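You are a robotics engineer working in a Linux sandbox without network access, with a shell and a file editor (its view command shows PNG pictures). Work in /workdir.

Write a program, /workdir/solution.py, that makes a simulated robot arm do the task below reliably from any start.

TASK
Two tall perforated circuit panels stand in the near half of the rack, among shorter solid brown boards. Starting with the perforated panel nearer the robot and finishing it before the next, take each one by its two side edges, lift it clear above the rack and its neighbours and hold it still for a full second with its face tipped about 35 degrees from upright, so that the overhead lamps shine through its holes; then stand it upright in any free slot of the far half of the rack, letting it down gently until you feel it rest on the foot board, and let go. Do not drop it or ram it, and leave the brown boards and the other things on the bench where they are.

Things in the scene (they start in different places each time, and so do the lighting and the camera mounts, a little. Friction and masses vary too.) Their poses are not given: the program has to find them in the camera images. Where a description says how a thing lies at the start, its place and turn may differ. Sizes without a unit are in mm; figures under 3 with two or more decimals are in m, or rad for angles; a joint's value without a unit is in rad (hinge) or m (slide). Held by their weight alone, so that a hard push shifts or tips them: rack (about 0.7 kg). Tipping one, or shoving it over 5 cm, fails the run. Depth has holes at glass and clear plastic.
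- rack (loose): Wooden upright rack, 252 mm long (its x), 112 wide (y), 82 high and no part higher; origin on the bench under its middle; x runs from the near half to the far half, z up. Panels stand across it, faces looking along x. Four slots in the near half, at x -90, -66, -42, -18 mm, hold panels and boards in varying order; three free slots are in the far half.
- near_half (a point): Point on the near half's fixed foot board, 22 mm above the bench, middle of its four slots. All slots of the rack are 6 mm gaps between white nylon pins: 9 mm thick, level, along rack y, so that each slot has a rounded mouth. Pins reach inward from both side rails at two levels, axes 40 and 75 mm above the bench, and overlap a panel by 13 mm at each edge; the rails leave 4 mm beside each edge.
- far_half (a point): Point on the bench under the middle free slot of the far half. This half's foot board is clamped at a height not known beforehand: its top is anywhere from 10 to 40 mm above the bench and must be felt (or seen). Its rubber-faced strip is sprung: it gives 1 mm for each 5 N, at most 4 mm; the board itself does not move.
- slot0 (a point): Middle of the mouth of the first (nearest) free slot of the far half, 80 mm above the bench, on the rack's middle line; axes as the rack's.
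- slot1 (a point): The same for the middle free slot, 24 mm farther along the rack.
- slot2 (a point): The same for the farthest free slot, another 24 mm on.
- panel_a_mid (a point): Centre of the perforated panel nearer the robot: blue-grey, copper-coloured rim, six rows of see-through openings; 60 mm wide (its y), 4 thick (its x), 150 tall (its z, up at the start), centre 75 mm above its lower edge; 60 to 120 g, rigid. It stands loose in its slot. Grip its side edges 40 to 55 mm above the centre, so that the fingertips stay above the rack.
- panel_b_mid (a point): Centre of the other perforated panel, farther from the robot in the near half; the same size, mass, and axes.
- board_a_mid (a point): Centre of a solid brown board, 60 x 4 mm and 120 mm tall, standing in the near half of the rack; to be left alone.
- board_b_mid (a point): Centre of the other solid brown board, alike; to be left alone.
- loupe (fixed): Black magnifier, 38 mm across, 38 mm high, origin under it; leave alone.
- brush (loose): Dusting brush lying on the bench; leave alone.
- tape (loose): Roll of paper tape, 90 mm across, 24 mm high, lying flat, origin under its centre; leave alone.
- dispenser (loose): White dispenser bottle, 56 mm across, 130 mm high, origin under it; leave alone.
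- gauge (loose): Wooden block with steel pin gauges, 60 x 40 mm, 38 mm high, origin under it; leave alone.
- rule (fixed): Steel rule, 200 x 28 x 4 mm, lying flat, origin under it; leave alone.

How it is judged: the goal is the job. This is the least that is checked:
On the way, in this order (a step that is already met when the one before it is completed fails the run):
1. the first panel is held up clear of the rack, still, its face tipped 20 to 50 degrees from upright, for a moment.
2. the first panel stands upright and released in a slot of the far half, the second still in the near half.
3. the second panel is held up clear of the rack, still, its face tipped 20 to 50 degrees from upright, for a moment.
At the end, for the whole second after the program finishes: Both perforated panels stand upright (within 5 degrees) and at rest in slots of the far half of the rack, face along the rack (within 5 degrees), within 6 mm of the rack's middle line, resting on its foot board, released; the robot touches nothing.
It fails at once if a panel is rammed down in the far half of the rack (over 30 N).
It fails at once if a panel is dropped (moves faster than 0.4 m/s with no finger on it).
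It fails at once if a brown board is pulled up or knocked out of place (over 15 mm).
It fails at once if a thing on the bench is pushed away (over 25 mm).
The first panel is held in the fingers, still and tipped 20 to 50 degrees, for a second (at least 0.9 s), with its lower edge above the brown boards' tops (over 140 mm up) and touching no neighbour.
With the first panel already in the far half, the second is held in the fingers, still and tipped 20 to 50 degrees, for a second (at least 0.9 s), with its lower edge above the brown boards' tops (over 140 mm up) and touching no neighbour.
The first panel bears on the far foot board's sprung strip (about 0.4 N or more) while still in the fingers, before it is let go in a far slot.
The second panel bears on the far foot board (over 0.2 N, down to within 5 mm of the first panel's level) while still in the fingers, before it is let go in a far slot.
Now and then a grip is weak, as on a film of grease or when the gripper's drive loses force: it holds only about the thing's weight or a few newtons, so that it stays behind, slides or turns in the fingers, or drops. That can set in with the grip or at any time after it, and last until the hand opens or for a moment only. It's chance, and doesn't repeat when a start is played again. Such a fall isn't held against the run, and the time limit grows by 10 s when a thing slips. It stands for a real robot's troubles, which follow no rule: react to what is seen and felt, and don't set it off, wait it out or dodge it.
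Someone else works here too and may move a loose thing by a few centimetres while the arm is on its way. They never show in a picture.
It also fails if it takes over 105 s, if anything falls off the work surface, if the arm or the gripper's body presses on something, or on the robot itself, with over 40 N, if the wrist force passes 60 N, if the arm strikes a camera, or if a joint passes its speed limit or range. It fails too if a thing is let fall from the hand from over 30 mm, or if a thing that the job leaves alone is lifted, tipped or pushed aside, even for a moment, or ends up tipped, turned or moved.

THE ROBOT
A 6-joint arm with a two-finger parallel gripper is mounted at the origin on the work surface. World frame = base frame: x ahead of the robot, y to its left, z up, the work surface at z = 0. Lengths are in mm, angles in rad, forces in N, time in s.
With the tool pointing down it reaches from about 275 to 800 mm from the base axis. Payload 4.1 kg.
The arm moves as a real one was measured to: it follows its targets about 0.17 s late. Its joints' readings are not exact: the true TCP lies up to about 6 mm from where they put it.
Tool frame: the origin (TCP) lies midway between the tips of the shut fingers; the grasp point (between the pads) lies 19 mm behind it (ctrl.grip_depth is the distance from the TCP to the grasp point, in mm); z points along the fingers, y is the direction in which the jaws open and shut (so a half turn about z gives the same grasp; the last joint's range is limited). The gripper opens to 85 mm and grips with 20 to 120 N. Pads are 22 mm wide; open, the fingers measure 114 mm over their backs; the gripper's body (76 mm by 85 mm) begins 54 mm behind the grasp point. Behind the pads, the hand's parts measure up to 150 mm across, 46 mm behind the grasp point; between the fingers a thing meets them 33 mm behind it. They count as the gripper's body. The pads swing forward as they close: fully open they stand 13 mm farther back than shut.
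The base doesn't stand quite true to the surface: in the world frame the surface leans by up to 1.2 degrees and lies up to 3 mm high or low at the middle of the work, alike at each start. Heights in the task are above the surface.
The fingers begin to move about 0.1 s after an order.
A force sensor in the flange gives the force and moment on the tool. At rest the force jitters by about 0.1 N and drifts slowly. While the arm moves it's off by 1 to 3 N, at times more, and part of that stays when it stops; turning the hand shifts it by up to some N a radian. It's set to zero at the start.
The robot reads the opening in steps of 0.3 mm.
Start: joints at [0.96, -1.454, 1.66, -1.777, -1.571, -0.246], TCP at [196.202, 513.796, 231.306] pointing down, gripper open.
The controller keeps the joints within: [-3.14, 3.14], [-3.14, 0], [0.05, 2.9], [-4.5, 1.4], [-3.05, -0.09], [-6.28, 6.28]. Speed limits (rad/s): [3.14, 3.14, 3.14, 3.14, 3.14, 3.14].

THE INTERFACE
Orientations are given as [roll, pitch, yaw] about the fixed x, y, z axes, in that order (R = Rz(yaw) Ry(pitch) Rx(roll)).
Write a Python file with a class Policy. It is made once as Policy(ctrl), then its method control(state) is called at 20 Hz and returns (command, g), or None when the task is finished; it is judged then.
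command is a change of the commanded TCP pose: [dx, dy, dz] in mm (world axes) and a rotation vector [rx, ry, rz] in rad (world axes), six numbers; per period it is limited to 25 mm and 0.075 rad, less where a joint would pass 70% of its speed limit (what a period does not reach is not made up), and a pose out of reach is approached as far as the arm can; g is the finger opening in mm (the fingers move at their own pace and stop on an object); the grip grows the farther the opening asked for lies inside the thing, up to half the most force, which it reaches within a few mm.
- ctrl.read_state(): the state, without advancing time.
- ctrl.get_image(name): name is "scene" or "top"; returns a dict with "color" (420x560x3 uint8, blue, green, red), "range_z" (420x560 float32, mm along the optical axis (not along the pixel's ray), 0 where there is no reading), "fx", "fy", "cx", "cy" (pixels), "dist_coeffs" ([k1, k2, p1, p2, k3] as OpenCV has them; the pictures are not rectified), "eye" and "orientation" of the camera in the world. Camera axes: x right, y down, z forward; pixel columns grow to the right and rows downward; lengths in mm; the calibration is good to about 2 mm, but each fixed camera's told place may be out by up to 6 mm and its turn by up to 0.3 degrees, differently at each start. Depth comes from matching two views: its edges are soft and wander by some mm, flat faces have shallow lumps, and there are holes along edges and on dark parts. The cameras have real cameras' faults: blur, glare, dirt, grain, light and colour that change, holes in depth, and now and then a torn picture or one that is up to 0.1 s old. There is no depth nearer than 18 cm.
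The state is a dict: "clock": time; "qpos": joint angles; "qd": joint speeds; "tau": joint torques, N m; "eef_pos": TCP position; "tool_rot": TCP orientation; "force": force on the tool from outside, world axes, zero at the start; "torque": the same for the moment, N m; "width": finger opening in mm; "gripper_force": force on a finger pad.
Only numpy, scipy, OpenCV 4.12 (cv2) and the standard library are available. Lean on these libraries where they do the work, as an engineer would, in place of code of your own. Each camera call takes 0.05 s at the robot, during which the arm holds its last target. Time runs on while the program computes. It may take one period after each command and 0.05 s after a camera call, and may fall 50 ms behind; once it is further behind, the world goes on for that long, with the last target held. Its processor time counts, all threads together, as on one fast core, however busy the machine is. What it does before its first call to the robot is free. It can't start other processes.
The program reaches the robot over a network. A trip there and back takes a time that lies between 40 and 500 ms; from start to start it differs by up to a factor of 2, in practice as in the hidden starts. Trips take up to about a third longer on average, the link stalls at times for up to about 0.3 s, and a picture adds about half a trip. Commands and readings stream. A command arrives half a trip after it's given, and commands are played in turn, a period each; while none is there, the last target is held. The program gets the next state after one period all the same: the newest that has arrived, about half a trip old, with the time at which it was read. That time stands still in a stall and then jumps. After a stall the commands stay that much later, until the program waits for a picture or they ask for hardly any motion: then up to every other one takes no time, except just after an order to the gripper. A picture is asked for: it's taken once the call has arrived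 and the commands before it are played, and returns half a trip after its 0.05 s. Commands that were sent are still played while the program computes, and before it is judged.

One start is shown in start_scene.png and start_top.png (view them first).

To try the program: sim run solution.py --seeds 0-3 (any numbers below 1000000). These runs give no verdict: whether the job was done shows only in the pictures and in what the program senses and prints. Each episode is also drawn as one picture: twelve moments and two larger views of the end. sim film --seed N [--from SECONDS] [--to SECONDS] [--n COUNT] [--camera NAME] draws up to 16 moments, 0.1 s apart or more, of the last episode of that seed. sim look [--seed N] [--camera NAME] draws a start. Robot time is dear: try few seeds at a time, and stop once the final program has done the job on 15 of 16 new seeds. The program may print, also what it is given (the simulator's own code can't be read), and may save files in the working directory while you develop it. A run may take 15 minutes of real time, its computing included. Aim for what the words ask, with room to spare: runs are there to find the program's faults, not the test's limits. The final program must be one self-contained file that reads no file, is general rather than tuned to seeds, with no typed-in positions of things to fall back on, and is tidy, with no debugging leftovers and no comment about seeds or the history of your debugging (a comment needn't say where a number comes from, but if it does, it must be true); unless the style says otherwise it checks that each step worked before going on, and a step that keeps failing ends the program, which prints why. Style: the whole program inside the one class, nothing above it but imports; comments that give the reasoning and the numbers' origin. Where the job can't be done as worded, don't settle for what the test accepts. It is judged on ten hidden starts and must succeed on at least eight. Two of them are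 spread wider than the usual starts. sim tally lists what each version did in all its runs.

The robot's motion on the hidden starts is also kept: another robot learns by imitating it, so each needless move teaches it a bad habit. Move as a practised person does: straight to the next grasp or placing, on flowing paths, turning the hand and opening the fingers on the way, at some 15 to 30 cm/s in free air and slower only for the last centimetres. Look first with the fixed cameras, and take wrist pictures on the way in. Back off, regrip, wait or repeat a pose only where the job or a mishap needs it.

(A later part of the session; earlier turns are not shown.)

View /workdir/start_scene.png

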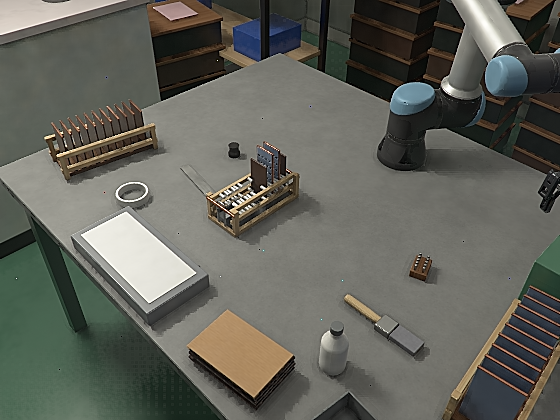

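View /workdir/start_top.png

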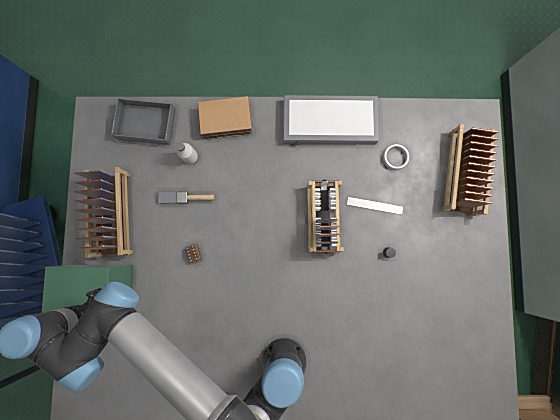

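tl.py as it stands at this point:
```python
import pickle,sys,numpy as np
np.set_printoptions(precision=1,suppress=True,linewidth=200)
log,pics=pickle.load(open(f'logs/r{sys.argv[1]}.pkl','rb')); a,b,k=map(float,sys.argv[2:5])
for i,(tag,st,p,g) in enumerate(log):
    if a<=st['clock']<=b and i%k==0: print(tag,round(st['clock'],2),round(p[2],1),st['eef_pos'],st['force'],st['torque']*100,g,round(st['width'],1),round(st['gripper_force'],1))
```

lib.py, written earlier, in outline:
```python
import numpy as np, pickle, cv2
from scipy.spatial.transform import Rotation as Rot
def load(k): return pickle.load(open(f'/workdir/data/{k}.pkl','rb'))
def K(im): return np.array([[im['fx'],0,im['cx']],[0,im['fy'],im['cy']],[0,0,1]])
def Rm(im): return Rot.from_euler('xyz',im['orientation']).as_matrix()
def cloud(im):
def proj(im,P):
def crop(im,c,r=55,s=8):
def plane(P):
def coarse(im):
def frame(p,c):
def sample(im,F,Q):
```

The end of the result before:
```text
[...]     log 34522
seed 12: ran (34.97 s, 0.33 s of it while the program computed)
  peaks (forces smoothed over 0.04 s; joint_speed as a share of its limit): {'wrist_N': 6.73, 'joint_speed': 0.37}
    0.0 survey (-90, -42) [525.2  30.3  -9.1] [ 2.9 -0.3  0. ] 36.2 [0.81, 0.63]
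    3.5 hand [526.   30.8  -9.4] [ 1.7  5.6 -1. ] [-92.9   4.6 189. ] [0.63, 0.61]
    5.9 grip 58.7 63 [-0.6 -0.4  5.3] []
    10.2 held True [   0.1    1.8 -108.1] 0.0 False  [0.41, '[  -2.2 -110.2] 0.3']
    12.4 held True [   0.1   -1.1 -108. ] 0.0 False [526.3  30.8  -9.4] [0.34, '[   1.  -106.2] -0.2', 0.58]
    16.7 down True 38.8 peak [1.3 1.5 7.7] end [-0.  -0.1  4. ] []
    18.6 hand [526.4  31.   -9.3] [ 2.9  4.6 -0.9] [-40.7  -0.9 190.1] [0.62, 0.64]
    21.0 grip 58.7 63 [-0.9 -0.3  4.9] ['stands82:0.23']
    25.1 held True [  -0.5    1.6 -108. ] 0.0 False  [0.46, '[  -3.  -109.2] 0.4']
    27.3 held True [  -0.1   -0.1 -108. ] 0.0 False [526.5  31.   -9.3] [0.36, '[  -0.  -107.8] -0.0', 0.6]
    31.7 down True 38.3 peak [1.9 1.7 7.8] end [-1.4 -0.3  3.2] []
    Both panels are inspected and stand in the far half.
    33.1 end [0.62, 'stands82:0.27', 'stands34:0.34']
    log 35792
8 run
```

```bash
cd /workdir; python3 tl.py 37545 5.8 6.6 1; python3 tl.py 37545 12.9 21.5 6; echo; python3 tl.py 37027 11.7 17.3 3
cat > show.py <<'E'
import sys
from lib import *
V=[]
for n in sys.argv[1:]:
    log,pics=pickle.load(open(f'logs/r{n}.pkl','rb')); r=pics[-1]['vars']['rack']
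    V.append(crop(pics[-1]['im'],[r[0],r[1],100],70,3)[:,:420])
while len(V)%4: V.append(V[0]*0)
cv2.imwrite('pics/v.png',np.vstack([np.hstack(V[i:i+4]) for i in range(0,len(V),4)]))
E
python3 show.py 33830 34971 36274 33934 34829 37545 33516 37027 34865 37507 34522 35792
```

View /workdir/pics/v.png

```text
 5.83 126.3 [452.3  29.6 126.3] [ 2.3 -4.9  1.1] [-19.4  -5.5  19.2] 50 61.2 0.0
 5.88 126.3 [452.5  29.5 126.6] [ 2.8 -4.5  5.7] [-12.6  14.4  19.1] 50 58.7 62.9
 5.94 126.3 [452.5  29.5 126.6] [ 1.9 -4.8  5.6] [-15.1  17.8  18.9] 50 58.7 62.9
insp 5.99 126.4 [452.5  29.5 126.6] [ 2.1 -4.5  5.3] [-14.9  17.5  18.6] 50 58.7 62.9
insp 6.05 126.7 [452.5  29.6 126.6] [ 2.9 -4.4  3.4] [ -3.6 -12.8  18. ] 50 58.7 64.5
insp 6.08 127.4 [452.5  29.6 126.5] [ 2.9 -4.5  3.8] [ -5.4 -10.1  19.6] 50 58.7 64.5
insp 6.13 128.8 [452.4  29.6 126.4] [ 3.  -4.4  1.2] [ -9.9 -11.5  19.7] 50 59.3 30.8
insp 6.18 131.0 [452.3  29.6 126.4] [ 3.  -4.3  1.3] [ -6.2 -13.2  19.3] 50 59.6 26.2
insp 6.24 134.0 [452.3  29.6 126.4] [ 3.2 -3.9  1.3] [ -6.5 -11.7  20. ] 50 59.6 25.4
insp 6.28 137.6 [452.3  29.6 126.4] [ 3.2 -4.5  1.2] [ -6.7 -12.3  19.3] 50 59.6 25.4
insp 6.34 141.7 [452.3  29.6 126.4] [ 3.1 -4.4  0.3] [-15.7 -11.1  20.3] 50 59.6 25.4
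insp 6.4 146.1 [452.2  29.6 126.5] [ 2.3 -4.8 -0.9] [-16.1  -6.1  18.5] 50 59.6 25.4
insp 6.45 150.8 [452.2  29.6 127. ] [ 2.4 -5.1 -0.9] [-16.7  -6.6  18.6] 50 59.6 25.4
insp 6.48 156.2 [452.2  29.6 127.6] [ 2.4 -4.8 -1.4] [-17.2  -6.3  19.2] 50 59.6 25.4
insp 6.55 162.5 [452.1  29.6 129.5] [ 1.8 -5.1 -1.3] [-15.6  -7.9  16.9] 50 59.6 25.4
insp 6.59 169.9 [452.1  29.6 131.3] [ 2.6 -4.9 -1.8] [-14.7 -10.   17.6] 50 59.6 25.4
down 13.18 222.5 [601.5  16.6 222.8] [ 2.4 -5.6  0.5] [-22.2  -4.2  19. ] 50 58.7 64.4
down 13.48 209.6 [601.5  16.6 222.6] [ 2.3 -5.2  0.4] [-21.7  -5.2  19.1] 50 58.7 64.4
down 13.78 189.3 [601.   17.7 215.2] [ 2.4 -5.   0.7] [-19.4  -1.8  15.8] 50 58.7 64.4
down 14.07 185.2 [599.9  19.8 196.2] [ 2.  -4.5 -0.4] [-15.7   5.1  16.7] 50 58.7 64.4
down 14.38 184.9 [599.7  20.2 185.8] [ 2.8 -4.4 -0.1] [-18.    5.8  18.2] 50 58.7 64.4
down 14.59 183.3 [599.7  20.2 185.2] [ 2.7 -4.2  0.3] [-18.2   8.2  16. ] 50 58.7 64.4
down 14.97 182.3 [599.7  20.2 183.8] [ 2.8 -4.1  1. ] [-19.7  -2.8  15.5] 50 58.7 64.4
down 15.28 181.5 [599.8  20.2 183.1] [ 3.3 -4.4  0.8] [-19.3 -19.1  16.1] 50 58.7 64.4
down 15.59 180.4 [599.8  20.2 181.8] [ 3.7 -4.7  0.7] [-21.1 -33.8  14.5] 50 58.7 64.4
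down 15.89 179.3 [599.9  20.2 180.8] [ 4.2 -4.3  0.1] [-19.5 -38.5  14.4] 50 58.7 64.4
down 16.19 178.2 [599.9  20.2 179.7] [ 3.9 -5.   0.5] [-21.5 -38.1  13.7] 50 58.7 64.4
down 16.49 177.1 [599.9  20.2 178.6] [ 3.9 -4.9  0.6] [-21.7 -39.2  15.9] 50 58.7 64.4
down 16.77 171.5 [599.9  20.2 177.7] [ 4.4 -5.6 -0.2] [-21.2 -40.1  18.1] 50 58.7 64.4
down 17.05 146.4 [599.9  20.2 176. ] [ 4.  -5.2  0.5] [-20.7 -38.3  16.4] 50 58.7 64.4
down 17.37 132.9 [600.   20.3 159.4] [ 4.2 -4.7  0.4] [-22.  -55.7  13.9] 50 58.7 64.4
down 17.68 132.2 [600.2  20.4 138.9] [ 4.6 -4.7 -1.1] [-21.6 -61.5  13.7] 50 58.7 64.4
down 17.98 130.9 [600.2  20.5 132.7] [ 4.7 -4.5  0.3] [-22.  -68.5  12.2] 50 58.7 64.4
down 18.27 129.4 [600.2  20.5 131.8] [ 4.4 -4.5  0.3] [-22.7 -61.9  10.2] 50 58.7 64.4
down 18.56 127.5 [600.2  20.5 129.9] [ 5.3 -4.8  0.7] [-23.7 -69.5  11.1] 50 58.7 64.4
down 18.88 126.1 [600.3  20.5 128.4] [ 4.3 -5.6  0.1] [-21.3 -61.3  13.1] 50 58.7 64.4
down 19.18 124.5 [600.2  20.5 126.7] [ 4.8 -4.4  0.6] [-20.9 -62.9  13.8] 50 58.7 64.4
down 19.48 122.8 [600.2  20.5 125.1] [ 5.  -4.8  0.9] [-23.  -64.   13.9] 50 58.7 64.4
down 19.77 121.3 [600.3  20.5 123.7] [ 4.9 -5.6  1.1] [-24.2 -64.2  15.3] 50 58.7 64.4
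down 20.07 119.7 [600.3  20.5 122.2] [ 4.2 -4.1  3.3] [-16.8 -48.3  13.9] 50 58.7 64.4
down 20.39 122.0 [600.5  20.5 120.9] [ 2.6 -4.2  8. ] [-12.5 -22.1  15.9] 50 58.7 64.8
down 20.69 122.0 [600.4  20.5 122. ] [ 3.8 -5.   3. ] [-18.3 -37.4  17.1] 50 58.7 64.8
after 20.99 122.0 [600.3  20.5 122.2] [ 4.5 -4.8  2. ] [-21.5 -53.1  13.4] 85 58.7 64.6
open 21.26 122.1 [600.1  20.6 122. ] [ 2.6 -4.5  0.4] [-17.6   4.8  17.7] 85 73.9 0.0

insp 11.82 230.5 [657.6 168.3 288.9] [-3.5  5.5 -1.8] [-5.1 36.2 -5.2] 50 58.7 64.1
insp 11.97 225.0 [668.5 169.6 284.3] [-2.3  6.6 -0.1] [-2.8 11.8 -7.1] 50 59.0 50.9
insp 12.09 224.8 [674.4 170.4 275.2] [-2.1  6.7 -1.3] [-2.4 -2.2 -5.8] 50 59.9 4.8
down 12.86 224.8 [678.3 171.3 224.8] [-1.9  5.9 -0.5] [-2.7  1.4 -7. ] 50 58.7 64.3
down 13.03 224.5 [678.3 171.3 224.7] [-1.7  6.1 -0.5] [-0.9 -1.8 -7.6] 50 58.7 64.3
down 13.14 220.5 [678.3 171.3 224.7] [-1.8  6.1 -0.7] [-2.2  0.6 -8.7] 50 58.7 64.3
down 13.31 210.6 [678.3 171.3 224.7] [-1.8  6.2 -0.5] [-2.8  0.6 -8.2] 50 58.7 64.3
down 13.46 198.8 [678.3 171.3 224.2] [-2.   6.4 -0.4] [-2.  -0.3 -8.1] 50 58.7 64.3
down 13.6 189.5 [678.2 171.5 220.7] [-2.3  6.2 -0. ] [-1.  -0.1 -9.2] 50 58.7 64.3
down 13.74 185.7 [678.  171.8 212.8] [-3.6  5.9 -0.3] [-0.9  0.  -6.5] 50 58.7 64.3
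down 13.92 185.4 [677.6 172.1 200.1] [-1.7  7.1 -0.7] [ -0.3  -0.1 -10.3] 50 58.7 64.3
down 14.07 185.4 [677.5 172.3 190.9] [-3.4  6.5 -1. ] [-2.6  0.3 -8.2] 50 58.7 64.3
down 14.22 185.4 [677.5 172.3 186.6] [-2.2  6.2 -1.2] [-2.4  0.  -7. ] 50 58.7 64.3
down 14.36 184.4 [677.5 172.3 185.6] [-2.1  6.4 -0.2] [-0.4  0.2 -8.5] 50 58.7 64.3
down 14.52 183.7 [677.5 172.3 185.4] [-1.8  6.3 -0.7] [-2.2 -1.  -8.3] 50 58.7 64.3
down 14.64 183.4 [677.5 172.3 185.2] [-1.8  6.  -0.6] [-2.5  0.3 -6.7] 50 58.7 64.3
down 14.75 183.0 [677.5 172.3 184.7] [-1.7  5.8 -1.1] [-2.6 -1.3 -7.4] 50 58.7 64.3
down 14.97 180.4 [677.5 172.3 183.7] [-2.4  6.4 -1.1] [-2.7 -1.1 -8.6] 50 58.7 64.3
down 15.11 171.0 [677.5 172.3 183.4] [-2.3  6.1 -1.1] [-1.4  1.3 -6.7] 50 58.7 64.3
down 15.28 157.5 [677.6 172.3 182.9] [-2.   6.5 -0.3] [-1.6 -0.1 -8.5] 50 58.7 64.3
down 15.43 144.0 [677.6 172.3 179.9] [-2.1  6.1 -0.3] [-0.7  0.6 -6.6] 50 58.7 64.3
down 15.57 138.3 [677.7 172.4 171.8] [-2.1  6.6 -0.1] [ 0.   0.7 -8.6] 50 58.7 64.3
down 15.72 137.1 [677.8 172.5 158.6] [-1.8  6.   0.1] [-1.   0.9 -9. ] 50 58.7 64.3
down 15.86 136.8 [677.7 172.5 147.3] [-1.5  5.5 -0.8] [-1.3  1.6 -6.6] 50 58.7 64.3
down 16.02 136.8 [677.7 172.6 139.8] [-1.6  6.3 -1.2] [-1.1 -4.7 -8. ] 50 58.7 64.3
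down 16.18 138.5 [678.  172.6 138. ] [-3.1  5.6  6.2] [-0.1 25.1 -7. ] 50 58.7 64.8
down 16.3 138.5 [678.1 172.6 137.7] [-3.8  5.4  7.1] [-0.5 33.7 -6.9] 50 58.7 64.9
down 16.48 138.5 [678.1 172.6 137.9] [-3.7  6.   6.5] [ 1.2 31.7 -6.5] 50 58.7 64.9
down 16.62 138.5 [678.  172.6 138.7] [-2.9  6.5  3.5] [-0.6 24.1 -8.3] 50 58.7 64.8
after 16.76 138.5 [677.9 172.6 138.8] [-2.6  6.2  2.9] [-0.6 16.7 -7.5] 85 58.7 64.7
after 16.87 138.5 [677.9 172.6 138.9] [-2.6  6.3  3.1] [-3.1 15.5 -8.6] 85 58.7 64.7
after 17.07 138.5 [677.9 172.6 138.9] [-2.6  6.4  3.3] [-1.2 16.2 -7.7] 85 58.7 64.7
open 17.22 138.7 [677.8 172.6 138.5] [-2.1  6.6  0. ] [-2.   0.5 -7.8] 85 78.3 0.0
```

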